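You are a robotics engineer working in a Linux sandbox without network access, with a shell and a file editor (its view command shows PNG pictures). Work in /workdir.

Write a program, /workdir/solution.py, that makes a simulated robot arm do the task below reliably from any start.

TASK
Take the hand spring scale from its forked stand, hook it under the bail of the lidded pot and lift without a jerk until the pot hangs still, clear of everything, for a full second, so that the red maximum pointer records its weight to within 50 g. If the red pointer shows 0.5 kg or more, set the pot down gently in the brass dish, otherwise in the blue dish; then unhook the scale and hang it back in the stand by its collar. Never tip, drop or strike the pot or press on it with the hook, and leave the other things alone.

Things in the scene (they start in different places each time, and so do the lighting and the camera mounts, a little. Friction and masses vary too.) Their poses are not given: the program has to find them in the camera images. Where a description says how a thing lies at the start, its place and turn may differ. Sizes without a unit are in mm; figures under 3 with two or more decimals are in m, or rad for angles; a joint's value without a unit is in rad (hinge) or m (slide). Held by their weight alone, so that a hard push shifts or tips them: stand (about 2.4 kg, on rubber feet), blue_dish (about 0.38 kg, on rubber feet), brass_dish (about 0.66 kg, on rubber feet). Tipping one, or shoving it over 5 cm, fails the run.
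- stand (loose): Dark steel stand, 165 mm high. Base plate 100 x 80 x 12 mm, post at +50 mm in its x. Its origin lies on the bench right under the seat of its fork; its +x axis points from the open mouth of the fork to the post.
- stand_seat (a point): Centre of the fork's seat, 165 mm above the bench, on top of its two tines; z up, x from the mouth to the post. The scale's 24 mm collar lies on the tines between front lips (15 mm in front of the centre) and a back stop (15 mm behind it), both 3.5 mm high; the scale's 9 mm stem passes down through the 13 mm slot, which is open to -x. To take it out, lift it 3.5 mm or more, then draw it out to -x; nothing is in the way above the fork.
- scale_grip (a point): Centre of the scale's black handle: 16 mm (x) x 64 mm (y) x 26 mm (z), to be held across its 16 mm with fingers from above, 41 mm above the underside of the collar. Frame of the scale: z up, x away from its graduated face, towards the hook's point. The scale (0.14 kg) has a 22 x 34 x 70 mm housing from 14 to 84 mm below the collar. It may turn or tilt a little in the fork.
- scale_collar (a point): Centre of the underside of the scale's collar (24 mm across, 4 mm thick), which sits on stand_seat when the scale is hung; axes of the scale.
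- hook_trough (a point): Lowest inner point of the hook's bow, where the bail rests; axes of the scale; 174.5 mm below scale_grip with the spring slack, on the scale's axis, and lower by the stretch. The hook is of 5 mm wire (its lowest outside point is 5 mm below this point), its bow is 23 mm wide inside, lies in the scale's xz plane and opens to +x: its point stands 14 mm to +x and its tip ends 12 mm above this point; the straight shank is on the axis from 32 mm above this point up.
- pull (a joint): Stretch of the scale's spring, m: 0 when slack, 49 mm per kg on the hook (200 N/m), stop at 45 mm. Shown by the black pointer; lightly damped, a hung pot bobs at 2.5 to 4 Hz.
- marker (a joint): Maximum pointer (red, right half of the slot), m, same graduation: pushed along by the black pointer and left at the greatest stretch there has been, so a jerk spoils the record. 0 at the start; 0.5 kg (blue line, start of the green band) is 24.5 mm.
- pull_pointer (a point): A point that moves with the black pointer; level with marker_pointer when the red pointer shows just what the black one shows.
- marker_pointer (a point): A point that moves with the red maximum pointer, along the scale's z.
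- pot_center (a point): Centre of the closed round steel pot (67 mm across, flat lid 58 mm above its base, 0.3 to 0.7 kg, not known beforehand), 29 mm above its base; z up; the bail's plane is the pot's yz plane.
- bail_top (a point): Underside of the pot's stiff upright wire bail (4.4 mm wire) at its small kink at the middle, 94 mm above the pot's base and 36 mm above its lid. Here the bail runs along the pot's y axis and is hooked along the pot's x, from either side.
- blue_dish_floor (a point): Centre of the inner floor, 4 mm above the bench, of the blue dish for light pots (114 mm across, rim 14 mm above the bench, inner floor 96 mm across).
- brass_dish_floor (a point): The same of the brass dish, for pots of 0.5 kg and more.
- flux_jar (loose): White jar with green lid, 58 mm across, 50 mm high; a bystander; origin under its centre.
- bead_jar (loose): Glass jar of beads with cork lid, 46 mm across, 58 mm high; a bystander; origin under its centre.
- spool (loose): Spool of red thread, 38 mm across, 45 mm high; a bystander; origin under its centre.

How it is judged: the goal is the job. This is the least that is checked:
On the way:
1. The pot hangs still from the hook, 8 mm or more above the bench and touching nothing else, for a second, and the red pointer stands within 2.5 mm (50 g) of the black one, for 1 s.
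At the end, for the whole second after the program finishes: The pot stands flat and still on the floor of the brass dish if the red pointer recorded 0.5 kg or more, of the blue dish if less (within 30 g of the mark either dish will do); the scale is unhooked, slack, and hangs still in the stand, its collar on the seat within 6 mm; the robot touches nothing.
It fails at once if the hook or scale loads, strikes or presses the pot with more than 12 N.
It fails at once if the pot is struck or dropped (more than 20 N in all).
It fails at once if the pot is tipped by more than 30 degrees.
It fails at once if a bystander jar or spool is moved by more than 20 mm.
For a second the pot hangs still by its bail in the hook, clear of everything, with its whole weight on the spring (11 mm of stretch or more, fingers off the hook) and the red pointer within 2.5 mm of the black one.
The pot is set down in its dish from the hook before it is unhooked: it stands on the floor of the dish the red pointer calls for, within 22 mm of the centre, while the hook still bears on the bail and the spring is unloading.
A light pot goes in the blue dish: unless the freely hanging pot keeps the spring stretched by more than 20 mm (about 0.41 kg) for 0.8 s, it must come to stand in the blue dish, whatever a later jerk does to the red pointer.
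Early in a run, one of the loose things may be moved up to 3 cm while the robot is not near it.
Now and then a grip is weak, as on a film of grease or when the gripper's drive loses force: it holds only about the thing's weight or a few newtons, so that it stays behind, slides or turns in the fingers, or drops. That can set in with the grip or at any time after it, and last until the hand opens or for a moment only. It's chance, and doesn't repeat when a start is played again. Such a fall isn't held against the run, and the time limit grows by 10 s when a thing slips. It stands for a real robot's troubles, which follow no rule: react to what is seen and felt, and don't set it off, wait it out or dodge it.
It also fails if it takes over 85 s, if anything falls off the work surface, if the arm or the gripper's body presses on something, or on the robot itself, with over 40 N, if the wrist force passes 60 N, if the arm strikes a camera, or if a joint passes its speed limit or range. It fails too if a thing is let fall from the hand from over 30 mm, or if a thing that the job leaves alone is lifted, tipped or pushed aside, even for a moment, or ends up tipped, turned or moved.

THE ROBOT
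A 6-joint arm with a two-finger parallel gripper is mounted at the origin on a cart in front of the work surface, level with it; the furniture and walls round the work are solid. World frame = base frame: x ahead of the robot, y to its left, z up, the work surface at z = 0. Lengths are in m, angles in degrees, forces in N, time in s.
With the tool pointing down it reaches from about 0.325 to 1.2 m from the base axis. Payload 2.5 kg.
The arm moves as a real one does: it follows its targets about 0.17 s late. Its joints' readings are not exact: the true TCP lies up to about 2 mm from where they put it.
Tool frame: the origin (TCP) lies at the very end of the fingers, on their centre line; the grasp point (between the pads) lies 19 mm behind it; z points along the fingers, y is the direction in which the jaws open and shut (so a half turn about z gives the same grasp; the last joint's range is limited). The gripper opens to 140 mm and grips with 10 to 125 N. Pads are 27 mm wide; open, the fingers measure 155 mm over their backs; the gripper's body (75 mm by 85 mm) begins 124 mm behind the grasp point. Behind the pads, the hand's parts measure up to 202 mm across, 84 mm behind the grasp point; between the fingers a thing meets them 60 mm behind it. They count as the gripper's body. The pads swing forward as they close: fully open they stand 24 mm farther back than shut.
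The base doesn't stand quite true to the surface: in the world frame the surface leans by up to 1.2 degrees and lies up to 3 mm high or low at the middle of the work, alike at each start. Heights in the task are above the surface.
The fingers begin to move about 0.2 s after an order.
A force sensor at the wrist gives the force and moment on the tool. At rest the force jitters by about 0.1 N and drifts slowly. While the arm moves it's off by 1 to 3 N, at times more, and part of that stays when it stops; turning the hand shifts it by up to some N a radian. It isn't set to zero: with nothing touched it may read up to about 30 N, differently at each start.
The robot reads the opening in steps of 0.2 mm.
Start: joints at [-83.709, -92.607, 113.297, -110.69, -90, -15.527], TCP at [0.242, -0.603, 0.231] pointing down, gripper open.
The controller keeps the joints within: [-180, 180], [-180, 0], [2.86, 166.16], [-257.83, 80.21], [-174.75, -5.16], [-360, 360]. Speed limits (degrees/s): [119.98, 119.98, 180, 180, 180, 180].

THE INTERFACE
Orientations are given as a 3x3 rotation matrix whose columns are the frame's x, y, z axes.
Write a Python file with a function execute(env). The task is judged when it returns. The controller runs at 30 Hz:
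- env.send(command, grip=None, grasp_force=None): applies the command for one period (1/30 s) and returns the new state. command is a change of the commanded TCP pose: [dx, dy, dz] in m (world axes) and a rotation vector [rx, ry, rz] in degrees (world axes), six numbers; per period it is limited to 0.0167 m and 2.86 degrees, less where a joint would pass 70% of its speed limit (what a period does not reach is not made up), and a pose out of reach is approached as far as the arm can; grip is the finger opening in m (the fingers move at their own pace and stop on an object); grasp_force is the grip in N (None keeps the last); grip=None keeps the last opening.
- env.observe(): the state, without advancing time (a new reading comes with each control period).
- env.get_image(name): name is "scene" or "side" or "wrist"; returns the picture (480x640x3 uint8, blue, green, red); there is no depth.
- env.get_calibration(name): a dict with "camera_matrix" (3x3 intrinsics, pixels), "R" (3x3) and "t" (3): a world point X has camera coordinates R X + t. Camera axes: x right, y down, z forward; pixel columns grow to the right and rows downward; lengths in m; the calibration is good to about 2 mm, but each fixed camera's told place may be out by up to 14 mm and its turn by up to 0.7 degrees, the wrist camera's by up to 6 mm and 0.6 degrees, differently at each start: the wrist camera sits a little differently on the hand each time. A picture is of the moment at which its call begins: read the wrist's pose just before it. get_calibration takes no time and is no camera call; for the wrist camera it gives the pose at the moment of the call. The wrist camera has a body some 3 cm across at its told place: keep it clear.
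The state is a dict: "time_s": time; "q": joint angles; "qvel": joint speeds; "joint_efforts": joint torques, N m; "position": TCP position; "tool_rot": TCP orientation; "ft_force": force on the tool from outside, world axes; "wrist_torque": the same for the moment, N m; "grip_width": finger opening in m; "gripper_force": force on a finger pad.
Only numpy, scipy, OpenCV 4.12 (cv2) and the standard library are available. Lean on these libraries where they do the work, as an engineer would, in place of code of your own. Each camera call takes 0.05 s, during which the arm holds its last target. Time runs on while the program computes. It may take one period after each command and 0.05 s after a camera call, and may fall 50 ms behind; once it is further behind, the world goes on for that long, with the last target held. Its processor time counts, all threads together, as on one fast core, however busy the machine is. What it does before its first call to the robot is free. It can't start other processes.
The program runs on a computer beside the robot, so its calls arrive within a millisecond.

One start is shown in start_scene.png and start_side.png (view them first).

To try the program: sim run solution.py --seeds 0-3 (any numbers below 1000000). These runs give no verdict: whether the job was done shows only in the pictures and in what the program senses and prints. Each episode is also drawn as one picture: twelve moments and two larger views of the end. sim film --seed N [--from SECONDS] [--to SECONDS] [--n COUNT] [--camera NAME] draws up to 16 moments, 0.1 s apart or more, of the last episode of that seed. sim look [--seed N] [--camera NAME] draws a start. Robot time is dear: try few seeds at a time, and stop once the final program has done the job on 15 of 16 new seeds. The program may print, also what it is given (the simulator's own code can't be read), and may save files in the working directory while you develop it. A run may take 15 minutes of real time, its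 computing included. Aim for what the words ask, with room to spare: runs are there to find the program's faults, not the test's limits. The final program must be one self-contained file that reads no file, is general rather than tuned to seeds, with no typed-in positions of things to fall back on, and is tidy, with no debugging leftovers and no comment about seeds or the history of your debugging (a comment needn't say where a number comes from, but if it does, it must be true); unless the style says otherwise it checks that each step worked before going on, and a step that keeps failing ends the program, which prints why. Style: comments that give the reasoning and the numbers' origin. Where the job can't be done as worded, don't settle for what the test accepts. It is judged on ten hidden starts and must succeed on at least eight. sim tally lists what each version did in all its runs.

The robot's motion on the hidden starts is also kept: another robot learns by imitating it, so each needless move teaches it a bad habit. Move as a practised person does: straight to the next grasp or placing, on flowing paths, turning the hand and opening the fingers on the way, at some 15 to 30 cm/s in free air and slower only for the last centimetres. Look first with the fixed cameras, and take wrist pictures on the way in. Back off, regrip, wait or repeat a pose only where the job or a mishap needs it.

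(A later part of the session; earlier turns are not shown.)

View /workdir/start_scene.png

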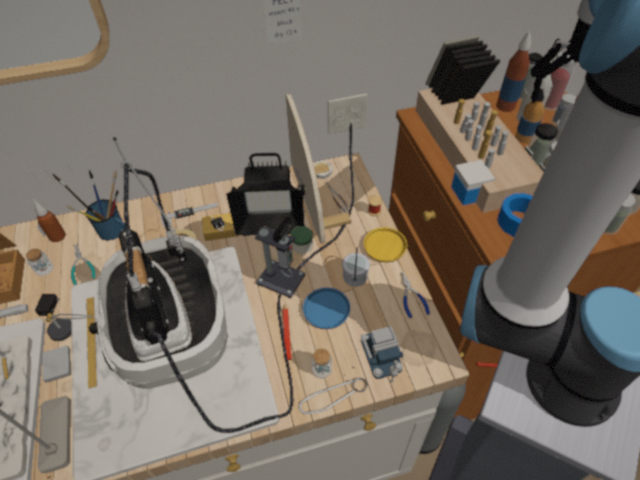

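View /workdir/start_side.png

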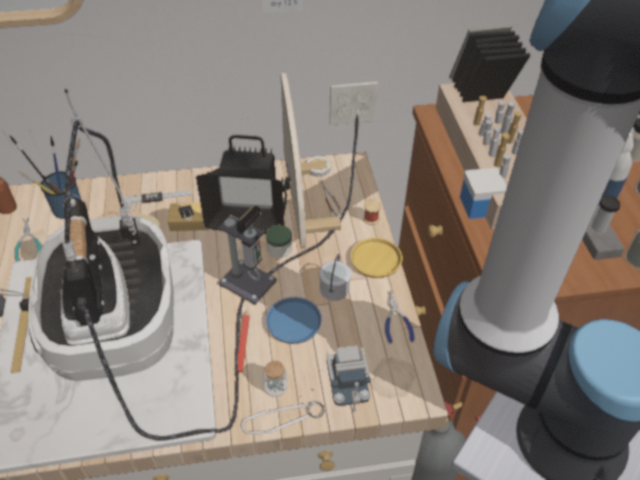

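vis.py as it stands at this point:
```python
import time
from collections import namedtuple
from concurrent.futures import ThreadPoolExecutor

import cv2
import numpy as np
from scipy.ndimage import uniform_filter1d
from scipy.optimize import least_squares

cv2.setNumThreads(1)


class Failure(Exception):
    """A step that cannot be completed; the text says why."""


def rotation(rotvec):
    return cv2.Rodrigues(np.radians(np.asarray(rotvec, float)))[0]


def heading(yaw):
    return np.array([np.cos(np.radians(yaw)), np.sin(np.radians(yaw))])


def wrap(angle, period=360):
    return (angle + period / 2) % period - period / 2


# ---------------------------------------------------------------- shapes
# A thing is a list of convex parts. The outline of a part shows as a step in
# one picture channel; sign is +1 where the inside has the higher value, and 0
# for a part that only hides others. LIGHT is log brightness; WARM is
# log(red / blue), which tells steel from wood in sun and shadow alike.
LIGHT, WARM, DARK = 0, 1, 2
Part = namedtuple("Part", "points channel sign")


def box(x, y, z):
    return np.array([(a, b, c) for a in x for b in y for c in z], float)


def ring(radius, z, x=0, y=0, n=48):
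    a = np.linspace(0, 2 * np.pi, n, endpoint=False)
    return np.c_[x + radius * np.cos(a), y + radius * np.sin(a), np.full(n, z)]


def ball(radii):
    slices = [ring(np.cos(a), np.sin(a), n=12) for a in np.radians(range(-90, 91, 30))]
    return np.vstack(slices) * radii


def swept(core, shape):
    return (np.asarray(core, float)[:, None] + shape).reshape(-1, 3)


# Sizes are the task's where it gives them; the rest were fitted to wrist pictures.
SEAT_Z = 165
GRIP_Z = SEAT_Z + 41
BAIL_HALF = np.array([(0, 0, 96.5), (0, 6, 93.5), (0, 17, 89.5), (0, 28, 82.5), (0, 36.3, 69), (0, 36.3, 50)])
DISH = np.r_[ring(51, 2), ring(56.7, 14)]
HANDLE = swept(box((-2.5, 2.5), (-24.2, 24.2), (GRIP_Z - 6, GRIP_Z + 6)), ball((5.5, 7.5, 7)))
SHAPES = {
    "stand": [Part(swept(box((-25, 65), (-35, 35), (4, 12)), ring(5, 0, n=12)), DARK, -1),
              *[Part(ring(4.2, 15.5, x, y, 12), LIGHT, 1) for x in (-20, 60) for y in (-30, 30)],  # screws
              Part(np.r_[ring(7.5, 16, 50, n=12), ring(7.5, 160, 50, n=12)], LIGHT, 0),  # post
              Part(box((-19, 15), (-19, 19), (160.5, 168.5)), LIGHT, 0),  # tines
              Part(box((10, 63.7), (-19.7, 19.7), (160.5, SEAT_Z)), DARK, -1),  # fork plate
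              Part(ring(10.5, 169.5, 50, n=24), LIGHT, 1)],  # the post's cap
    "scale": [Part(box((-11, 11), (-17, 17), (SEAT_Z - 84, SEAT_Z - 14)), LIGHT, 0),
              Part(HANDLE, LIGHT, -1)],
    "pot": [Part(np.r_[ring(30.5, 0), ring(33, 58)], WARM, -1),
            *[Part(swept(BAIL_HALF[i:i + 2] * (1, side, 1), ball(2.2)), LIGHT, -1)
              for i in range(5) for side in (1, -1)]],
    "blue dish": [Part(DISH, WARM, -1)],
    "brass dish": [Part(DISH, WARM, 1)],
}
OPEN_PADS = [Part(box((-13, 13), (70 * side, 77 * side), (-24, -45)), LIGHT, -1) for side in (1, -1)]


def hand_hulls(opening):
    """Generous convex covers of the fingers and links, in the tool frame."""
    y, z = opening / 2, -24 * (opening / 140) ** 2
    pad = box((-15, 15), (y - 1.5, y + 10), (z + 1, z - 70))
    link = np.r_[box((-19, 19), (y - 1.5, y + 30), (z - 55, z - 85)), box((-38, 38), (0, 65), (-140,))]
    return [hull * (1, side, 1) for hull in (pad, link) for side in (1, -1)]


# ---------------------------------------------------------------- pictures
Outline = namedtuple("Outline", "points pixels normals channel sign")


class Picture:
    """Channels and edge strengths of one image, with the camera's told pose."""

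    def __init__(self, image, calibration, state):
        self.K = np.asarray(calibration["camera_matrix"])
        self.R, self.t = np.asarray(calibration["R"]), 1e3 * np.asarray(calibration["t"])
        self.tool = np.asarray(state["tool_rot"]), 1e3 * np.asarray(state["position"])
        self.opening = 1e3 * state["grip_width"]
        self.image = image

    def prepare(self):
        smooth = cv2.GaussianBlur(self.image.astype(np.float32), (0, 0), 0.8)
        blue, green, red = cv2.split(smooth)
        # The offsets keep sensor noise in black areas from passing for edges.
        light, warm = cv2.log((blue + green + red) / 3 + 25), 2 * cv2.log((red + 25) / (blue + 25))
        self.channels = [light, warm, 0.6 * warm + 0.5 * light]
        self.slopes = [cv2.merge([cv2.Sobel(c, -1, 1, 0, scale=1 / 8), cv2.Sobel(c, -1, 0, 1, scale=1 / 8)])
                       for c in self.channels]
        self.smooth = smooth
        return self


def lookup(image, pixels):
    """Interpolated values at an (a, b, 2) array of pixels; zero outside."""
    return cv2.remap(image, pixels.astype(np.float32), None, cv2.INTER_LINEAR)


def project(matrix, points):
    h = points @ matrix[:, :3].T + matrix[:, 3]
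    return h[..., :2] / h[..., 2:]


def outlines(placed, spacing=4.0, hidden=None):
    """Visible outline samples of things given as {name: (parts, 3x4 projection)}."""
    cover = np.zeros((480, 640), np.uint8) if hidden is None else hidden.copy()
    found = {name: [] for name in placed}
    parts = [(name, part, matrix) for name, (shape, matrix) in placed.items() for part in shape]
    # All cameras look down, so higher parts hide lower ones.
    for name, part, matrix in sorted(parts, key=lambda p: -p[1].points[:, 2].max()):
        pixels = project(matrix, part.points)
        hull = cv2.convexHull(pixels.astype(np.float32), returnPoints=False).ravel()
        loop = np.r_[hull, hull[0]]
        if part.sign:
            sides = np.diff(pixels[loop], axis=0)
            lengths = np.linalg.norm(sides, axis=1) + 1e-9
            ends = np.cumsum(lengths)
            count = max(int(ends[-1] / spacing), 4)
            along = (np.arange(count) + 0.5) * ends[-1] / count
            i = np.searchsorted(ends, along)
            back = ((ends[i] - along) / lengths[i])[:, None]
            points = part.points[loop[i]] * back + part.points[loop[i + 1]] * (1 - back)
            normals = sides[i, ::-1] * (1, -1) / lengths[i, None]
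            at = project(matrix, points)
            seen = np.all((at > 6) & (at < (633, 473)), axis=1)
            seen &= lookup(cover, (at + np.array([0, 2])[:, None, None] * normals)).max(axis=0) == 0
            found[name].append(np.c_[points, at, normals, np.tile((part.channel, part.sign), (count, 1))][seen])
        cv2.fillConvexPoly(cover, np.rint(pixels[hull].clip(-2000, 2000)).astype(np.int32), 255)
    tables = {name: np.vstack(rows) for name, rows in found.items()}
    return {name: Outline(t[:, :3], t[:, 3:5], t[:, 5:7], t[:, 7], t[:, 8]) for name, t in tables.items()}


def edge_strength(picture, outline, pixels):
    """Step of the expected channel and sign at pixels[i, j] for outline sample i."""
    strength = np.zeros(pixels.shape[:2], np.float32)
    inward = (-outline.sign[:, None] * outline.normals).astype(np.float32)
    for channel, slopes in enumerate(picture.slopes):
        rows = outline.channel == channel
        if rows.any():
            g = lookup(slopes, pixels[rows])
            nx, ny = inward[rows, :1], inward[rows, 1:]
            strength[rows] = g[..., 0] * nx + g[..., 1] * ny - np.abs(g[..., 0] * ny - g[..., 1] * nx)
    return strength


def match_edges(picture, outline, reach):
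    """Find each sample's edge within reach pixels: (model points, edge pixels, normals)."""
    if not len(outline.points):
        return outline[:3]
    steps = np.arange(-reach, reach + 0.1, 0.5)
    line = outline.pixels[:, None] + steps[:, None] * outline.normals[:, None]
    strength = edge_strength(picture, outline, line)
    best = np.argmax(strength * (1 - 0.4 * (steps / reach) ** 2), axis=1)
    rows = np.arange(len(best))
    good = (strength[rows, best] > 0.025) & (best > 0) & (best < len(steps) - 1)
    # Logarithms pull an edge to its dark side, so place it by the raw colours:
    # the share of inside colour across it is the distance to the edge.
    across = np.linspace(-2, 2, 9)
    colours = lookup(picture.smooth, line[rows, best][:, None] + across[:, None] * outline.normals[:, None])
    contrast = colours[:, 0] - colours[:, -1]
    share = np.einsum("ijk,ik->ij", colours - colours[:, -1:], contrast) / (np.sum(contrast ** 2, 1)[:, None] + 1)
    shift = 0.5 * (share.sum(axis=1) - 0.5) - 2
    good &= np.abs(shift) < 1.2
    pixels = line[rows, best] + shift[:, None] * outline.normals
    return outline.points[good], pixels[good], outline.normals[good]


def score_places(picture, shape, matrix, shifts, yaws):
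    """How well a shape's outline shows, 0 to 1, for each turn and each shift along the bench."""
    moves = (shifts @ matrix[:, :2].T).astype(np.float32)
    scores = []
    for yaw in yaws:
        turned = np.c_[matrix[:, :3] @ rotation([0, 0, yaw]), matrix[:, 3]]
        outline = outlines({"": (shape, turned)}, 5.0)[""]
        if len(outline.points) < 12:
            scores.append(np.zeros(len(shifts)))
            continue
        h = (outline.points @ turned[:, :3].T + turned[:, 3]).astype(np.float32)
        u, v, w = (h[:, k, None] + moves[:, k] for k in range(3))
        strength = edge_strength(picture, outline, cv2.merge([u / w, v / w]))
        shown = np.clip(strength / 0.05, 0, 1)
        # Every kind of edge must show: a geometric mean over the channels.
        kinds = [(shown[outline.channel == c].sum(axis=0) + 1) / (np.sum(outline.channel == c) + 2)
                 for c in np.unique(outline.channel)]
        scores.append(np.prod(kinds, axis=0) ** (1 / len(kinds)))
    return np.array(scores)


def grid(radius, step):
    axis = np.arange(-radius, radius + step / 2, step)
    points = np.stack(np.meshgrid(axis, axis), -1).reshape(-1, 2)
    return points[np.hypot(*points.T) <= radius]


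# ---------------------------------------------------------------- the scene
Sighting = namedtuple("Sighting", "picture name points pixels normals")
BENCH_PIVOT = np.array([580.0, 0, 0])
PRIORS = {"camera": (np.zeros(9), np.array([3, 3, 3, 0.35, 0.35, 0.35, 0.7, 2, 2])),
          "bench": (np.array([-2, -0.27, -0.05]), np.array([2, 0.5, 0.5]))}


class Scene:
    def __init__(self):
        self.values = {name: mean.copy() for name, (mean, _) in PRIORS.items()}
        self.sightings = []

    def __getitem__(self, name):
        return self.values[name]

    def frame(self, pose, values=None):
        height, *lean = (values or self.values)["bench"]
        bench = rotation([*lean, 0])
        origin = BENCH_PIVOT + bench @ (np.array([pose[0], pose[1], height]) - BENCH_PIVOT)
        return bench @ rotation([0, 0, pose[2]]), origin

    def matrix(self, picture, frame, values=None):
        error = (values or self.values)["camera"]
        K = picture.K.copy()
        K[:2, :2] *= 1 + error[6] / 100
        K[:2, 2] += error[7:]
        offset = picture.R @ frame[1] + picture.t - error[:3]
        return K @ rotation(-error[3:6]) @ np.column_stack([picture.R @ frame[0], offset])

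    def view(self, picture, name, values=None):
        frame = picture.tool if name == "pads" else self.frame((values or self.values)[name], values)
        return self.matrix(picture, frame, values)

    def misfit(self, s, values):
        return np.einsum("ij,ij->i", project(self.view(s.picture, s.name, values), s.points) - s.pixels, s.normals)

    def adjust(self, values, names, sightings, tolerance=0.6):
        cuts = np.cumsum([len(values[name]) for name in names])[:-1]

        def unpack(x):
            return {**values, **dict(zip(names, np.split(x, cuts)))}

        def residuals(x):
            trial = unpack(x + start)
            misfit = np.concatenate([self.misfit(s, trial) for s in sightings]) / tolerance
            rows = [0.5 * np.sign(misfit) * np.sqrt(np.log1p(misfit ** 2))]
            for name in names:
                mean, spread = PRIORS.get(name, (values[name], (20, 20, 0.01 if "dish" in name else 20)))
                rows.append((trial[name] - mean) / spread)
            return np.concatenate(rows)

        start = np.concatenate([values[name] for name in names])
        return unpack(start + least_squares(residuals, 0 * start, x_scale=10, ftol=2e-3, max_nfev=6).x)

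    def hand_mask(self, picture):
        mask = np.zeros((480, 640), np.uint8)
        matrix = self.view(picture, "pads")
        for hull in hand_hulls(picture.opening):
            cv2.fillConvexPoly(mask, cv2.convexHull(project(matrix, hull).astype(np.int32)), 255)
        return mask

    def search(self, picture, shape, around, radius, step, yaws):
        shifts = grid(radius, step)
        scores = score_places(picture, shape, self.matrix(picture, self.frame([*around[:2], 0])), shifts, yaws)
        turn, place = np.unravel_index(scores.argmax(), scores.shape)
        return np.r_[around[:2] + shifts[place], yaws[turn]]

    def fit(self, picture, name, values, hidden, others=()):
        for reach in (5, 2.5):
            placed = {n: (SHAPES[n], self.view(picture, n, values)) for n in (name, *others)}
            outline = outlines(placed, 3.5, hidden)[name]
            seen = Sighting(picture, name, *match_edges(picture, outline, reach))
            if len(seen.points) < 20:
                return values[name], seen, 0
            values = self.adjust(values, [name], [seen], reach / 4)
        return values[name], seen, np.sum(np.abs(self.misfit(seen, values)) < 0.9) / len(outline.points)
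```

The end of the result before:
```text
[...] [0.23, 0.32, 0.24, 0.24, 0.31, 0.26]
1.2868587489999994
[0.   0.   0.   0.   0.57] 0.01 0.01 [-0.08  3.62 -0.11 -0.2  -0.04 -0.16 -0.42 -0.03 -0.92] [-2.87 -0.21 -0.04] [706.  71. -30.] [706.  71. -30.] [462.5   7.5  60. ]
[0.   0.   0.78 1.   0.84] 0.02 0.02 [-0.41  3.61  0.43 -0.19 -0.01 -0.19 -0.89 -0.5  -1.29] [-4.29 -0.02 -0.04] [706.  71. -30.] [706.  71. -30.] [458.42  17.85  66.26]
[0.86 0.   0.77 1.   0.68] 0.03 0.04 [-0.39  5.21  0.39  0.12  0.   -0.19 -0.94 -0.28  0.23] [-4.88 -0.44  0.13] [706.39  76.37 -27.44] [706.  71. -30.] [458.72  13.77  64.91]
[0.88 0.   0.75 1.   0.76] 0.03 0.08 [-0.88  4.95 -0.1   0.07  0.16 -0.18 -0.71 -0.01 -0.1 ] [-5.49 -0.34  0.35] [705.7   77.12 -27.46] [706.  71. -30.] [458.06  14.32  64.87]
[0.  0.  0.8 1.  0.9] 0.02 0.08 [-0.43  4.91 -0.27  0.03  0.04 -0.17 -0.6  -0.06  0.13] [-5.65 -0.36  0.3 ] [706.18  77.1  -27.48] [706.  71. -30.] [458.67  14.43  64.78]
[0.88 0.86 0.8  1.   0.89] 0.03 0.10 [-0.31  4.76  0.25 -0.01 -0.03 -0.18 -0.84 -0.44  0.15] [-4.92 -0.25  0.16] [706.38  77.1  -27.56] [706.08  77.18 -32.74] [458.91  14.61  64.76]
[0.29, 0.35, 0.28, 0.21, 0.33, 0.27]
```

```bash
cd /workdir; cat > hm.py <<'E'
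import pickle,glob
from vis import *
T=[]
for f in sorted(glob.glob('d/sv_*')):
    o=pickle.load(open(f,'rb'));S=Scene();w=Picture(*o['w'][4]).prepare();im=(255*(w.image/255)**.5).astype('u1')
    cv2.drawContours(im,cv2.findContours(S.hand_mask(w),1,2)[0],-1,(0,0,255));T.append(im)
cv2.imwrite('d/m.png',np.vstack([np.hstack(T[:2]),np.hstack(T[2:])]))
for f in sorted(glob.glob('d/cap_*')):
    o=pickle.load(open(f,'rb'));s=o['s'];c=o['wrist'][1]
    print((s['tool_rot'].T@c['R'].T)[:,2].round(3), (s['tool_rot'].T@(-c['R'].T@c['t']-s['position'])).round(4),c['camera_matrix'][0])
E
python3 hm.py
```

View /workdir/d/m.png

```text
[-0.206  0.     0.978] [ 0.0683  0.0074 -0.2228] [515.56257878   0.         315.64814227]
[-0.206  0.     0.978] [ 0.0684  0.0074 -0.2228] [515.56257878   0.         315.64814227]
[-0.206  0.     0.978] [ 0.0683  0.0074 -0.2228] [515.56257878   0.         315.64814227]
[-0.206  0.     0.978] [ 0.0683  0.0074 -0.2228] [515.56257878   0.         315.64814227]
[-0.206  0.     0.978] [ 0.0683  0.0074 -0.2229] [515.56257878   0.         315.64814227]
[-0.206  0.     0.978] [ 0.0683  0.0074 -0.2229] [515.56257878   0.         315.64814227]
[-0.206  0.     0.978] [ 0.0683  0.0074 -0.2228] [515.56257878   0.         315.64814227]
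[-0.206  0.     0.978] [ 0.0683  0.0074 -0.2228] [515.56257878   0.         315.64814227]
[-0.206  0.     0.978] [ 0.0683  0.0074 -0.2228] [515.56257878   0.         315.64814227]
[-0.206  0.     0.978] [ 0.0683  0.0074 -0.2229] [515.56257878   0.         315.64814227]
[-0.206  0.     0.978] [ 0.0683  0.0074 -0.2229] [515.56257878   0.         315.64814227]
[-0.207  0.     0.978] [ 0.0683  0.0074 -0.2228] [515.56257878   0.         315.64814227]
[-0.206  0.     0.978] [ 0.0683  0.0074 -0.2228] [515.56257878   0.         315.64814227]
[-0.206  0.     0.978] [ 0.0683  0.0074 -0.2229] [515.56257878   0.         315.64814227]
```

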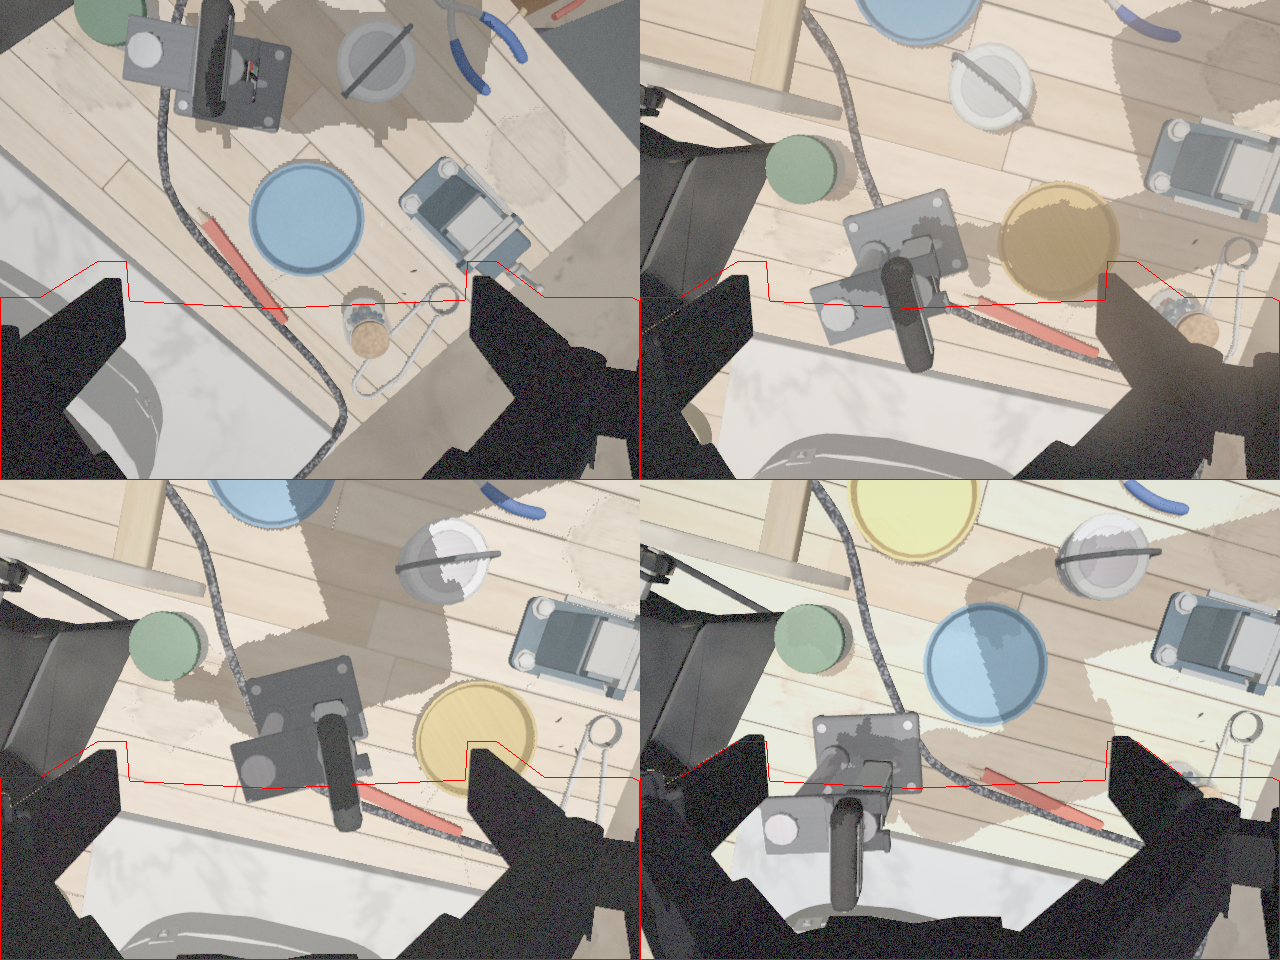

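```bash
cd /workdir; python3 - <<'E'
s=open('vis.py').read()
s=s[:s.index('# ---------------------------------------------------------------- the scene')]
s=s.replace("from scipy.ndimage import uniform_filter1d","from scipy.interpolate import BSpline").replace("import namedtuple","import deque, namedtuple")
s=s.replace("np.r_[box((-19, 19), (y - 1.5, y + 30), (z - 55, z - 85)), box((-38, 38), (0, 65), (-140,))]","np.r_[box((-15, 15), (y - 1.5, y + 30), (z - 60, z - 85)), box((-15, 15), (10, 60), (-150,))]")
s=s.replace('''        self.R, self.t = np.asarray(calibration["R"]), 1e3 * np.asarray(calibration["t"])
        self.tool = np.asarray(state["tool_rot"]), 1e3 * np.asarray(state["position"])
''','''        self.R, self.t = calibration["R"] @ LEAN, 1e3 * np.asarray(calibration["t"])
        self.tool = LEAN.T @ state["tool_rot"], 1e3 * LEAN.T @ state["position"]
''')
s=s.replace("# ---------------------------------------------------------------- shapes","""LEAN = rotation([-0.3, 0, 0])

# ---------------------------------------------------------------- shapes""")
open('p1.py','w').write(s)
E
cat > p2.py <<'E'
# ---------------------------------------------------------------- the scene
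Sighting = namedtuple("Sighting", "picture name points pixels normals")
DISHES = ("blue dish", "brass dish")
PRIORS = {"camera": (np.array([0, 0, 0, 0, 0, 0, -0.8]), np.array([3, 3, 3, 0.3, 0.3, 0.3, 0.3])),
          "bench": (np.array([-3.0]), np.array([2.0]))}


class Scene:
    def __init__(self):
        self.values = {name: mean for name, (mean, _) in PRIORS.items()}
        self.sightings = []

    def __getitem__(self, name):
        return self.values[name]

    def times_seen(self, name):
        return sum(s.name == name for s in self.sightings)

    def matrix(self, picture, axes, origin, values=None):
        error = (values or self.values)["camera"]
        K = picture.K.copy()
        K[:2, :2] *= 1 + error[6] / 100
        offset = picture.R @ origin + picture.t - error[:3]
        return K @ rotation(-error[3:6]) @ np.column_stack([picture.R @ axes, offset])

    def view(self, picture, name, values=None):
        values = values or self.values
        if name == "hand":
            return self.matrix(picture, *picture.tool, values)
        x, y, yaw = values[name]
        return self.matrix(picture, rotation([0, 0, yaw]), [x, y, values["bench"][0]], values)

    def misfit(self, s, values):
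        return np.einsum("ij,ij->i", project(self.view(s.picture, s.name, values), s.points) - s.pixels, s.normals)

    def adjust(self, values, names, sightings, tolerance=0.6):
        cuts = np.cumsum([len(values[name]) for name in names])[:-1]

        def unpack(x):
            return {**values, **dict(zip(names, np.split(start + x, cuts)))}

        def residuals(x):
            trial = unpack(x)
            misfit = np.concatenate([self.misfit(s, trial) for s in sightings]) / tolerance
            rows = [0.5 * np.sign(misfit) * np.sqrt(np.log1p(misfit ** 2))]
            for name in names:
                mean, spread = PRIORS.get(name, (values[name], (20, 20, 0.01 if name in DISHES else 20)))
                rows.append((trial[name] - mean) / spread)
            return np.concatenate(rows)

        start = np.concatenate([values[name] for name in names])
        return unpack(least_squares(residuals, 0 * start, x_scale=10, ftol=2e-3, max_nfev=6).x)

    def hand_mask(self, picture):
        mask = np.zeros((480, 640), np.uint8)
        matrix = self.view(picture, "hand")
        hulls = hand_hulls(picture.opening)
        if picture.opening < 25:
            hulls += [box((-34, 34), (-10, 10), (-40, -10)), box((-20, 20), (-13, 13), (28, 102))]
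        for hull in hulls:
            cv2.fillConvexPoly(mask, cv2.convexHull(project(matrix, hull).astype(np.int32)), 255)
        return mask

    def survey(self, pictures):
        """Rough poses of the dishes and the stand from the fixed cameras."""
        found = []
        for picture in pictures:
            picture.prepare()
            bench = picture.K @ np.c_[picture.R, picture.t]
            best = {name: search(picture, SHAPES[name], bench, (700, 0) + grid(450, 5), [0]) for name in DISHES}
            places = np.mean([best[name][0][:2] for name in DISHES], axis=0) + grid(300, 4)
            light = lookup(picture.channels[LIGHT], project(bench, np.c_[places, np.full(len(places), 12)])[None])[0]
            best["stand"] = search(picture, SHAPES["stand"] + SHAPES["scale"], bench,
                                   places[light < np.percentile(light, 75) - 0.2], np.arange(-180, 180, 10))
            found.append(best)
        for name in found[0]:
            (pose, score), (other, _) = sorted((best[name] for best in found), key=lambda hit: -hit[1])
            if score < 0.4:
                raise Failure(f"the fixed cameras do not show the {name}")
            agree = np.linalg.norm(pose[:2] - other[:2]) < 60
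            self.values[name] = np.r_[(pose[:2] + other[:2]) / 2, pose[2]] if agree else pose
        self.values["scale"] = self["stand"]

    def sight_pads(self, picture):
        values = self.values
        for reach in (22, 6, 2.5):
            outline = outlines({"hand": (OPEN_PADS, self.view(picture, "hand", values))}, 2)["hand"]
            seen = Sighting(picture, "hand", *match_edges(picture, outline, reach))
            values = self.adjust(values, ["camera"], [seen], reach / 4)
        self.values = values
        self.sightings.append(seen)

    def fit(self, picture, name, values, hidden):
        around = {name, "stand"} | ({"scale"} if picture.opening > 25 else set())
        for reach in (5, 2.5):
            placed = {n: (SHAPES[n], self.view(picture, n, values)) for n in around}
            outline = outlines(placed, 3.5, hidden)[name]
            seen = Sighting(picture, name, *match_edges(picture, outline, reach))
            if len(seen.points) < 30:
                return None, values
            values = self.adjust(values, [name], [seen], reach / 4)
        quality = np.sum(np.abs(self.misfit(seen, values)) < 0.9) / len(outline.points)
        note("fit", name, round(quality, 2), len(outline.points), values[name])
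        return (seen if quality > 0.55 else None), values

    def find(self, picture, name, values):
        bench = self.matrix(picture, np.eye(3), [0, 0, values["bench"][0]])
        if name in DISHES:
            return search(picture, SHAPES[name], bench, values[name][:2] + grid(60, 3), [0])[0]
        if name == "scale":
            stand = values["stand"]
            return search(picture, SHAPES[name], bench, stand[:2] + grid(4, 1), stand[2] + np.arange(-18, 19, 3))[0]
        if name == "stand":
            shape = SHAPES["stand"] + (SHAPES["scale"] if picture.opening > 25 else [])
            pose = values[name]
            return search(picture, shape, bench, pose[:2] + grid(55, 2.5), pose[2] + np.arange(-15, 16, 5))[0]
        places = np.mean([values[n][:2] for n in DISHES], axis=0) + grid(180, 2.5)
        for other, room in zip((*DISHES, "stand"), (85, 85, 60)):
            places = places[np.linalg.norm(places - values[other][:2], axis=1) > room]
        body = score_places(picture, SHAPES["pot"][:1], bench, places, [0])[0]
        rough = search(picture, SHAPES["pot"], bench, places[np.argsort(body)[-150:]], np.arange(-90, 90, 15))[0]
        return search(picture, SHAPES["pot"], bench, rough[:2] + grid(6, 1.5), np.arange(-90, 90, 7.5))[0]

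    def update(self, picture, names):
        picture.prepare()
        if not self.sightings:
            self.sight_pads(picture)
        hidden = self.hand_mask(picture)
        values, sightings = self.values, list(self.sightings)
        for name in names:
            seen = None
            if self.times_seen(name):
                seen, fitted = self.fit(picture, name, values, hidden)
            if seen is None:
                seen, fitted = self.fit(picture, name, {**values, name: self.find(picture, name, values)}, hidden)
            if seen is None:
                continue
            earlier = [s for s in sightings if s.name == name]
            if earlier and np.abs(fitted[name] - values[name]).max() > 5:
                note("moved", name)
                earlier = []
            sightings = [s for s in sightings if s.name != name] + earlier[:4] + earlier[4:][-2:] + [seen]
            values = fitted
        free = [*PRIORS, *(name for name in SHAPES if any(s.name == name for s in sightings))]
        self.values, self.sightings = self.adjust(values, free, sightings), sightings
        note("scene", picture.tool[1], self.values)


# ---------------------------------------------------------------- the arm
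PERIOD = 1 / 30
DOWN = np.array([[0.0, -1, 0], [-1, 0, 0], [0, 0, -1]])


def tool_axes(pose):
    return rotation([0, 0, pose[3]]) @ rotation([pose[4], 0, 0]) @ DOWN


class Arm:
    SMOOTHING = np.hanning(12)[1:-1] / np.hanning(12).sum()

    def __init__(self, env):
        self.env = env
        self.read(env.observe())
        self.sent = LEAN.T @ self.state["tool_rot"], self.pose[:3]
        self.targets = deque([self.pose] * len(self.SMOOTHING), len(self.SMOOTHING))
        self.speed = 0
        self.opening = 140
        self.worker = ThreadPoolExecutor(1)
        self.job = None

    def read(self, state):
        self.state = state
        axes = LEAN.T @ state["tool_rot"] @ DOWN
        angles = np.degrees([np.arctan2(axes[1, 0], axes[0, 0]), np.arctan2(axes[2, 1], axes[2, 2])])
        self.pose = np.r_[1e3 * LEAN.T @ state["position"], angles]
        self.force = np.asarray(state["ft_force"])

    def picture(self, camera="wrist"):
        state, calibration = self.env.observe(), self.env.get_calibration(camera)
        return Picture(self.env.get_image(camera), calibration, state)

    def think(self, function, *args):
        self.job = self.worker.submit(function, *args)

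    def step(self, target=None):
        if self.job:
            until = time.process_time() + 0.025
            while not self.job.done() and time.process_time() < until:
                time.sleep(0.001)
            if self.job.done():
                job, self.job = self.job, None
                job.result()
        self.targets.append(self.targets[-1] if target is None else target)
        pose = self.SMOOTHING @ np.array(self.targets)
        axes, position = self.sent
        shift = pose[:3] - position
        turn = np.degrees(Rotation.from_matrix(tool_axes(pose) @ axes.T).as_rotvec())
        shift *= 14 / max(14, np.linalg.norm(shift))
        turn *= 2.8 / max(2.8, np.linalg.norm(turn))
        self.sent = rotation(turn) @ axes, position + shift
        self.read(self.env.send(np.r_[LEAN @ shift / 1e3, LEAN @ turn], self.opening / 1e3, 80))

    def glide(self, route, speed, end_speed=20, acceleration=500):
        plan = route if callable(route) else lambda: route
        start, points = self.targets[-1], np.array(plan(), float)
        degree = min(len(points), 2)
        knots = np.r_[np.zeros(degree), np.linspace(0, 1, len(points) + 2 - degree), np.ones(degree)]
        marks = np.linspace(0, 1, 200)
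        basis = BSpline(knots, np.eye(len(points) + 1), degree)
        weights = basis(marks)
        done = 0
        while done < 1:
            points += 0.3 * (np.array(plan()) - points)
            controls = np.vstack([start, points])
            steps = np.diff(weights @ controls, axis=0)
            lengths = np.maximum(np.linalg.norm(steps[:, :3], axis=1), np.linalg.norm(steps[:, 3:], axis=1) * speed / 75)
            along = np.r_[0, np.cumsum(lengths + 1e-9)]
            here = np.interp(done, marks, along)
            braking = np.sqrt(end_speed ** 2 + 2 * acceleration * (along[-1] - here))
            self.speed = min(speed, braking, self.speed + acceleration * PERIOD)
            done = np.interp(here + self.speed * PERIOD, along, marks)
            self.step(basis(done) @ controls)
            yield along[-1] - here
        self.speed = min(self.speed, end_speed)

    def move(self, *args, **kwargs):
        for _ in self.glide(*args, **kwargs):
            pass

    def settling(self, within=0.3):
        self.speed = 0
        for _ in range(45):
            if np.abs(self.pose - self.targets[-1]).max() < within:
                break
            self.step()
            yield 0

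    def settle(self, within=0.3):
        for _ in self.settling(within):
            pass

    def wait(self, seconds):
        for _ in range(round(seconds / PERIOD)):
            self.step()


E
cat > p3.py <<'E'
# ---------------------------------------------------------------- the job
TIP_Z = GRIP_Z - 25
TROUGH_Z = GRIP_Z - 174.5
TOUCH = 94 - TROUGH_Z
UNDER = TOUCH - 19
OVER = 92
OVER_LIPS = 6.2


class Job:
    def __init__(self, env):
        self.arm, self.scene = Arm(env), Scene()

    def at(self, place, rise, back=0, yaw=None):
        x, y = place[:2] - back * heading(place[2])
        return np.array([x, y, self.level() + TIP_Z + rise, place[2] if yaw is None else yaw, 0])

    def level(self):
        return self.scene["bench"][0]

    def look(self, *names):
        if not self.arm.job:
            self.arm.think(self.scene.update, self.arm.picture(), names)

    def run(self):
        arm, scene = self.arm, self.scene
        scene.survey([arm.picture("side"), arm.picture("scene")])
        note("survey", scene.values)
        start = arm.pose

        def route():
            hover = self.at(scene["scale"], 60)
            a, b = start + 0.1 * (hover - start), hover + 0.03 * (start - hover)
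            a[2], b[2], b[3] = 340, 330, hover[3]
            return [a, (a + 3 * b) / 4, b, hover]

        for left in arm.glide(route, 260, 60, 200):
            if left < 260:
                self.look(*DISHES, "stand", "scale", "pot")
            if left < 140:
                arm.opening = 50
        while arm.job:
            arm.step()
        note("descend")
        self.look("stand", "scale")
        arm.move(lambda: [self.at(scene["scale"], 0)], 80)
        while arm.job:
            arm.step()
        level = self.level()
        self.level = lambda: level
        seat = np.r_[scene["scale"][:2], scene["stand"][2]]
        yaw = scene["scale"][2]
        arm.move([self.at(scene["scale"], 0)], 30)
        arm.settle(3)
        note("close")
        arm.opening = 0
        arm.wait(1.2)
        note("closed", arm.state["grip_width"], arm.state["gripper_force"])
        arm.picture()
        arm.move([self.at(seat, OVER_LIPS, 0, yaw)], 30)
        arm.settle()
        arm.picture()
        arm.move([self.at(seat, OVER_LIPS, 40, yaw)], 70, 40)
        self.look("pot")

        def pot():
            x, y, turn = scene["pot"]
            return np.array([x, y, yaw + wrap(turn - yaw, 180)])

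        arm.move(lambda: [self.at(seat, OVER + 10, 44, yaw), self.at(pot(), OVER + 10, 45), self.at(pot(), UNDER, 36)], 180)
        arm.settle(2)
        note("prehook")
        self.look("pot")
        arm.picture("side")
        arm.move([self.at(pot(), UNDER, 2)], 50)
        p = pot()
        arm.settle()
        arm.picture();arm.picture("side")
        note("lift", self.at(p, TOUCH))
        arm.move([self.at(p, TOUCH - 5), self.at(p, TOUCH + 9)], 30, 12)
        arm.move([self.at(p, TOUCH + 55)], 12)
        arm.settle()
        note("hang")
        arm.wait(1.5)
        for i in range(6):
            arm.picture(); arm.step()
        arm.picture("side");arm.picture("scene")
        d = np.r_[scene["brass dish"][:2], p[2]]
        note("carry")
        arm.move([self.at(d, TOUCH + 55)], 120, 5, 220)
        arm.settle()
        for i in range(6):
            arm.picture(); arm.step()
        note("lower")
        arm.move([self.at(d, TOUCH + 2)], 25)
        arm.move([self.at(d, UNDER + 4, 2)], 40)
        arm.settle(1.5)
        arm.move([self.at(d, UNDER + 4, 36)], 60)
        self.look("pot")
        arm.move([self.at(d, OVER + 14, 45), self.at(seat, OVER + 14, 48), self.at(seat, OVER_LIPS, 42)], 180)
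        arm.settle()
        arm.picture()
        note("insert")
        arm.move([self.at(seat, OVER_LIPS)], 40)
        arm.settle(1)
        arm.move([self.at(seat, 0)], 20)
        arm.settle()
        note("open")
        arm.opening = 50
        arm.wait(0.7)
        arm.move([self.at(seat, 70)], 150)
        arm.settle()
        scene.update(arm.picture(), ["stand", "scale"])


def execute(env):
    try:
        Job(env).run()
    except Failure as failure:
        print("Stopped:", failure)
E
python3 - <<'E'
s=open('/workdir/p1.py').read()
s=s.replace("from scipy.optimize import least_squares","from scipy.optimize import least_squares\nfrom scipy.spatial.transform import Rotation")
s=s.replace("matrix, shifts, yaws):","matrix, places, yaws):").replace("    moves = (shifts @","    middle = places.mean(axis=0)\n    moves = ((places - middle) @").replace("rotation([0, 0, yaw]), matrix[:, 3]]","rotation([0, 0, yaw]), matrix @ [*middle, 0, 1]]").replace("len(shifts)","len(places)")
s=s.replace("def grid(",'''def search(picture, shape, matrix, places, yaws):
    """The best (x, y, yaw) among the given places and turns, and its score."""
    scores = score_places(picture, shape, matrix, places, yaws)
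    turn, place = np.unravel_index(scores.argmax(), scores.shape)
    return np.r_[places[place], yaws[turn]], scores.max()


def grid(''')
open('/workdir/p1.py','w').write(s)
E
cat > rec.py <<'E'

import pickle,os,traceback
np.set_printoptions(precision=2,suppress=True,linewidth=250)
_L={'log':[],'im':[],'note':[],'cmd':[]}
def note(*a):
    t=_L['log'][-1]['time_s'] if _L['log'] else 0
    _L['note'].append((t,a))
class _Env:
    def __init__(s,e): s.e=e;s.observe=e.observe;s.get_calibration=e.get_calibration
    def send(s,*a):
        r=s.e.send(*a);_L['log'].append(r);_L['cmd'].append(a);return r
    def get_image(s,n):
        st=s.e.observe();c=s.e.get_calibration(n);i=s.e.get_image(n);_L['im'].append((n,i,c,st));return i
_ex=execute
def execute(env):
    try:_ex(_Env(env))
    except Exception: traceback.print_exc()
    finally: pickle.dump(_L,open('/workdir/d/run_%s.pkl'%_SEED,'wb'))
E
cat > go.sh <<'E'
#!/bin/bash
cd /workdir; mkdir -p dev
for s in "$@"; do (cat p1.py p2.py p3.py rec.py $EXTRA; echo "_SEED='$s$TAG'") > dev/dev_$s.py; sim run dev/dev_$s.py --seeds $s | grep -v '^1 run'; done
E
cat > notes.py <<'E'
import pickle,sys,numpy as np
np.set_printoptions(precision=2,suppress=True,linewidth=250)
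for t,a in pickle.load(open('d/run_%s.pkl'%sys.argv[1],'rb'))['note']:
    print('%.2f'%t,*[' '.join('%s%s'%(k[:5],v) for k,v in x.items()) if isinstance(x,dict) else x for x in a])
E
chmod +x go.sh; time ./go.sh 0; python3 notes.py 0; python3 -c "import matplotlib"
```

```text
seed 0: ran (36.76 s, 0.99 s of it while the program computed)
  peaks (forces smoothed over 0.04 s; joint_speed as a share of its limit): {'wrist_N': 4.95, 'joint_speed': 0.31}
seed 0 drawn, picture: /workdir/pics/film_19_0.png
0.00 survey camer[ 0.   0.   0.   0.   0.   0.  -0.8] bench[-3.] blue [522.5 145.    0. ] brass[ 527.5 -150.     0. ] stand[571.   21.5 -10. ] scale[571.   21.5 -10. ]
3.47 fit brass dish 0.91 92 [ 547.67 -163.11    0.  ]
3.55 fit stand 0.87 78 [590.18  10.39 -11.06]
3.58 fit pot 0.68 114 [471.53 -18.11 -44.95]
3.58 scene [ 443.12 -222.92  334.16] camer[-0.45 -3.47  2.17  0.06  0.18  0.33 -0.81] bench[-4.28] blue [522.5 145.    0. ] brass[ 547.51 -162.51    0.  ] stand[590.11  11.44 -11.06] scale[571.   21.5 -10. ] pot[471.16 -17.06 -44.98]
3.65 fit blue dish 0.97 35 [541.05 138.53  -0.  ]
3.65 fit brass dish 0.88 93 [ 547.4  -162.67    0.  ]
3.65 fit stand 0.89 87 [589.99  11.03 -11.05]
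3.65 fit pot 0.75 111 [470.9  -17.55 -44.73]
3.73 scene [ 461.63 -187.35  333.5 ] camer[-0.9  -3.51  2.23  0.05  0.29  0.32 -0.85] bench[-4.89] blue [540.36 139.01  -0.  ] brass[ 546.92 -162.41    0.  ] stand[589.44  11.54 -11.05] scale[571.   21.5 -10. ] pot[470.36 -17.07 -44.85]
3.77 fit blue dish 0.98 45 [540.41 139.47  -0.  ]
3.77 fit brass dish 0.77 94 [ 546.77 -162.63    0.  ]
3.77 fit stand 0.87 97 [589.25  11.19 -10.97]
3.85 fit pot 0.79 109 [470.12 -17.66 -44.75]
3.85 scene [ 472.41 -166.63  333.13] camer[-1.37 -3.42  2.22  0.08  0.41  0.31 -0.87] bench[-5.19] blue [539.57 139.26  -0.  ] brass[ 546.23 -162.56    0.  ] stand[588.6   11.33 -11.02] scale[571.   21.5 -10. ] pot[469.59 -17.38 -44.8 ]
3.92 fit blue dish 0.97 61 [539.62 139.52  -0.  ]
3.92 fit brass dish 0.81 95 [ 546.15 -162.83    0.  ]
3.92 fit stand 0.9 127 [588.56  11.05 -10.84]
3.92 fit scale 0.82 40 [588.12  11.34  -7.54]
4.00 fit pot 0.82 108 [469.63 -17.71 -44.89]
4.03 scene [ 483.74 -144.9   332.77] camer[-1.31 -3.33  2.36  0.11  0.4   0.32 -0.94] bench[-4.7] blue [539.68 138.96  -0.  ] brass[ 546.24 -162.9     0.  ] stand[588.62  10.87 -11.01] scale[588.06  10.99  -7.59] pot[469.68 -17.82 -44.83]
4.07 fit blue dish 0.98 82 [539.63 138.84  -0.  ]
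4.07 fit brass dish 0.9 97 [ 545.95 -163.04    0.  ]
4.07 fit stand 0.89 158 [588.6   10.51 -10.77]
4.07 fit scale 0.78 58 [588.22  11.12  -8.16]
4.07 fit pot 0.83 110 [469.69 -18.19 -44.82]
4.18 scene [ 495.6  -122.39  332.32] camer[-1.39 -3.23  2.61  0.14  0.42  0.32 -1.07] bench[-4.08] blue [539.49 138.44  -0.  ] brass[ 546.01 -163.24    0.  ] stand[588.39  10.37 -10.97] scale[587.93  10.64  -7.91] pot[469.53 -18.33 -44.82]
4.22 fit blue dish 0.99 83 [539.37 138.25  -0.  ]
4.22 fit brass dish 0.98 98 [ 545.82 -163.46    0.  ]
4.22 fit stand 0.88 156 [588.28   9.97 -10.74]
4.22 fit scale 0.86 58 [587.91  10.45  -8.11]
4.22 fit pot 0.3 110 [470.1  -15.32 -37.9 ]
4.33 fit pot 0.83 110 [478.94  -5.51 -44.75]
4.33 moved pot
4.37 scene [507.66 -99.51 331.9 ] camer[-1.31 -3.29  2.63  0.12  0.39  0.3  -1.07] bench[-3.66] blue [539.51 138.28  -0.  ] brass[ 546.08 -163.2     0.  ] stand[588.37  10.25 -10.95] scale[587.86  10.46  -8.  ] pot[479.08  -5.56 -44.71]
4.49 fit blue dish 0.99 85 [539.37 137.79  -0.  ]
4.49 fit brass dish 0.93 101 [ 545.89 -163.49    0.  ]
4.49 fit stand 0.9 147 [588.17   9.69 -10.8 ]
4.49 fit scale 0.81 59 [587.85  10.17  -8.29]
4.49 fit pot 0.83 111 [479.09  -5.79 -44.6 ]
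4.61 scene [533.19 -60.95 329.46] camer[-1.54 -3.12  2.83  0.17  0.45  0.31 -1.18] bench[-3.05] blue [539.06 137.58  -0.  ] brass[ 545.64 -163.63   -0.  ] stand[587.87   9.67 -10.93] scale[587.55   9.94  -8.13] pot[478.76  -6.09 -44.66]
4.67 fit blue dish 1.0 65 [538.76 137.14  -0.  ]
4.67 fit brass dish 1.0 103 [ 545.26 -163.82   -0.  ]
4.67 fit stand 0.92 97 [587.59   9.14 -10.88]
4.67 fit scale 0.64 61 [587.41   9.45  -8.72]
4.67 fit pot 0.76 103 [478.87  -6.08 -44.67]
4.83 scene [550.4  -42.83 323.69] camer[-1.73 -3.04  2.81  0.19  0.5   0.3  -1.19] bench[-2.79] blue [538.65 137.17  -0.  ] brass[ 545.28 -163.83   -0.  ] stand[587.45   9.35 -10.9 ] scale[587.31   9.64  -8.26] pot[478.55  -6.29 -44.64]
4.86 fit blue dish 1.0 46 [538.26 136.79  -0.  ]
4.86 fit brass dish 1.0 85 [ 544.99 -163.87   -0.  ]
4.86 fit stand 0.9 126 [587.36   8.83 -10.82]
4.86 fit scale 0.7 64 [587.35   9.21  -8.53]
4.86 fit pot 0.79 117 [478.59  -6.53 -44.49]
4.97 scene [565.58 -25.09 310.7 ] camer[-1.81 -2.95  2.77  0.22  0.52  0.31 -1.18] bench[-2.63] blue [538.43 136.8   -0.  ] brass[ 545.05 -164.     -0.  ] stand[587.25   9.03 -10.91] scale[587.21   9.35  -8.36] pot[478.45  -6.53 -44.62]
5.04 fit blue dish 1.0 42 [538.   136.38  -0.  ]
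5.04 fit brass dish 1.0 73 [ 544.83 -164.01   -0.  ]
5.04 fit stand 0.91 139 [587.27   8.62 -10.77]
5.04 fit scale 0.75 67 [587.32   9.04  -8.38]
5.04 fit pot 0.78 123 [478.53  -6.69 -44.56]
5.19 scene [575.1  -11.32 293.74] camer[-1.81 -2.85  2.68  0.25  0.52  0.31 -1.14] bench[-2.53] blue [538.31 136.44  -0.  ] brass[ 544.94 -164.16   -0.  ] stand[587.19   8.75 -10.91] scale[587.17   9.13  -8.37] pot[478.46  -6.74 -44.61]
5.22 fit blue dish 0.98 49 [538.09 136.24  -0.  ]
5.22 fit brass dish 1.0 66 [ 544.77 -164.11   -0.  ]
5.22 fit stand 0.88 144 [587.24   8.49 -10.79]
5.22 fit scale 0.82 72 [587.33   8.94  -8.41]
5.22 fit pot 0.78 130 [478.71  -6.7  -44.43]
5.38 scene [580.71  -2.11 276.36] camer[-1.74 -2.85  2.5   0.24  0.51  0.32 -1.05] bench[-2.61] blue [538.38 136.37  -0.  ] brass[ 544.97 -164.11   -0.  ] stand[587.28   8.71 -10.91] scale[587.24   9.1   -8.36] pot[478.61  -6.69 -44.59]
5.41 descend
5.41 fit stand 0.9 156 [587.31   8.55 -10.88]
5.41 fit scale 0.76 76 [587.38   8.9   -8.27]
5.53 scene [584.02   3.59 260.82] camer[-1.71 -2.83  2.45  0.25  0.5   0.33 -1.03] bench[-2.67] blue [538.43 136.34  -0.  ] brass[ 544.99 -164.13   -0.  ] stand[587.32   8.68 -10.92] scale[587.27   9.07  -8.31] pot[478.62  -6.71 -44.6 ]
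6.56 close
7.76 closed 0.013511 77.87146038968416
9.22 fit pot 0.75 164 [478.57  -6.88 -44.38]
9.31 scene [568.7   12.63 184.46] camer[-1.72 -2.79  2.46  0.26  0.5   0.33 -1.04] bench[-2.69] blue [538.4  136.26  -0.  ] brass[ 544.97 -164.2    -0.  ] stand[587.31   8.63 -10.91] scale[587.25   9.05  -8.31] pot[478.56  -6.83 -44.53]
11.01 prehook
11.01 fit pot 0.75 110 [478.09  -6.04 -44.36]
11.01 scene [452.72  18.63 223.22] camer[-1.64 -2.9   1.93  0.21  0.49  0.35 -0.74] bench[-3.69] blue [538.63 136.89  -0.  ] brass[ 545.03 -163.66   -0.  ] stand[587.49   9.13 -10.98] scale[587.42   9.5   -8.31] pot[478.61  -6.2  -44.67]
12.36 lift [478.61  -6.2  240.83 -44.67   0.  ]
18.79 hang
20.79 carry
24.79 lower
28.41 fit pot 0.13 141 [ 481.87 -103.28   46.8 ]
28.44 scene [ 531.68 -150.49  225.76] camer[-1.64 -2.91  1.95  0.21  0.49  0.35 -0.75] bench[-3.67] blue [538.63 136.89   0.  ] brass[ 545.03 -163.66   -0.  ] stand[587.49   9.13 -10.98] scale[587.41   9.5   -8.31] pot[478.61  -6.21 -44.64]
30.59 insert
33.31 open
35.21 fit stand 0.92 161 [587.38   8.93 -10.87]
35.21 fit scale 0.81 79 [587.45   9.29 -10.91]
35.21 scene [587.38   9.   248.09] camer[-1.66 -2.89  1.99  0.21  0.49  0.35 -0.77] bench[-3.61] blue [538.57 136.86   0.  ] brass[ 545.   -163.69   -0.  ] stand[587.42   9.08 -10.97] scale[587.39   9.47  -8.61] pot[478.58  -6.24 -44.63]

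real	0m52.989s
user	0m0.022s
sys	0m0.014s
Traceback (most recent call last):
  File "<string>", line 1, in <module>
    import matplotlib
ModuleNotFoundError: No module named 'matplotlib'
```

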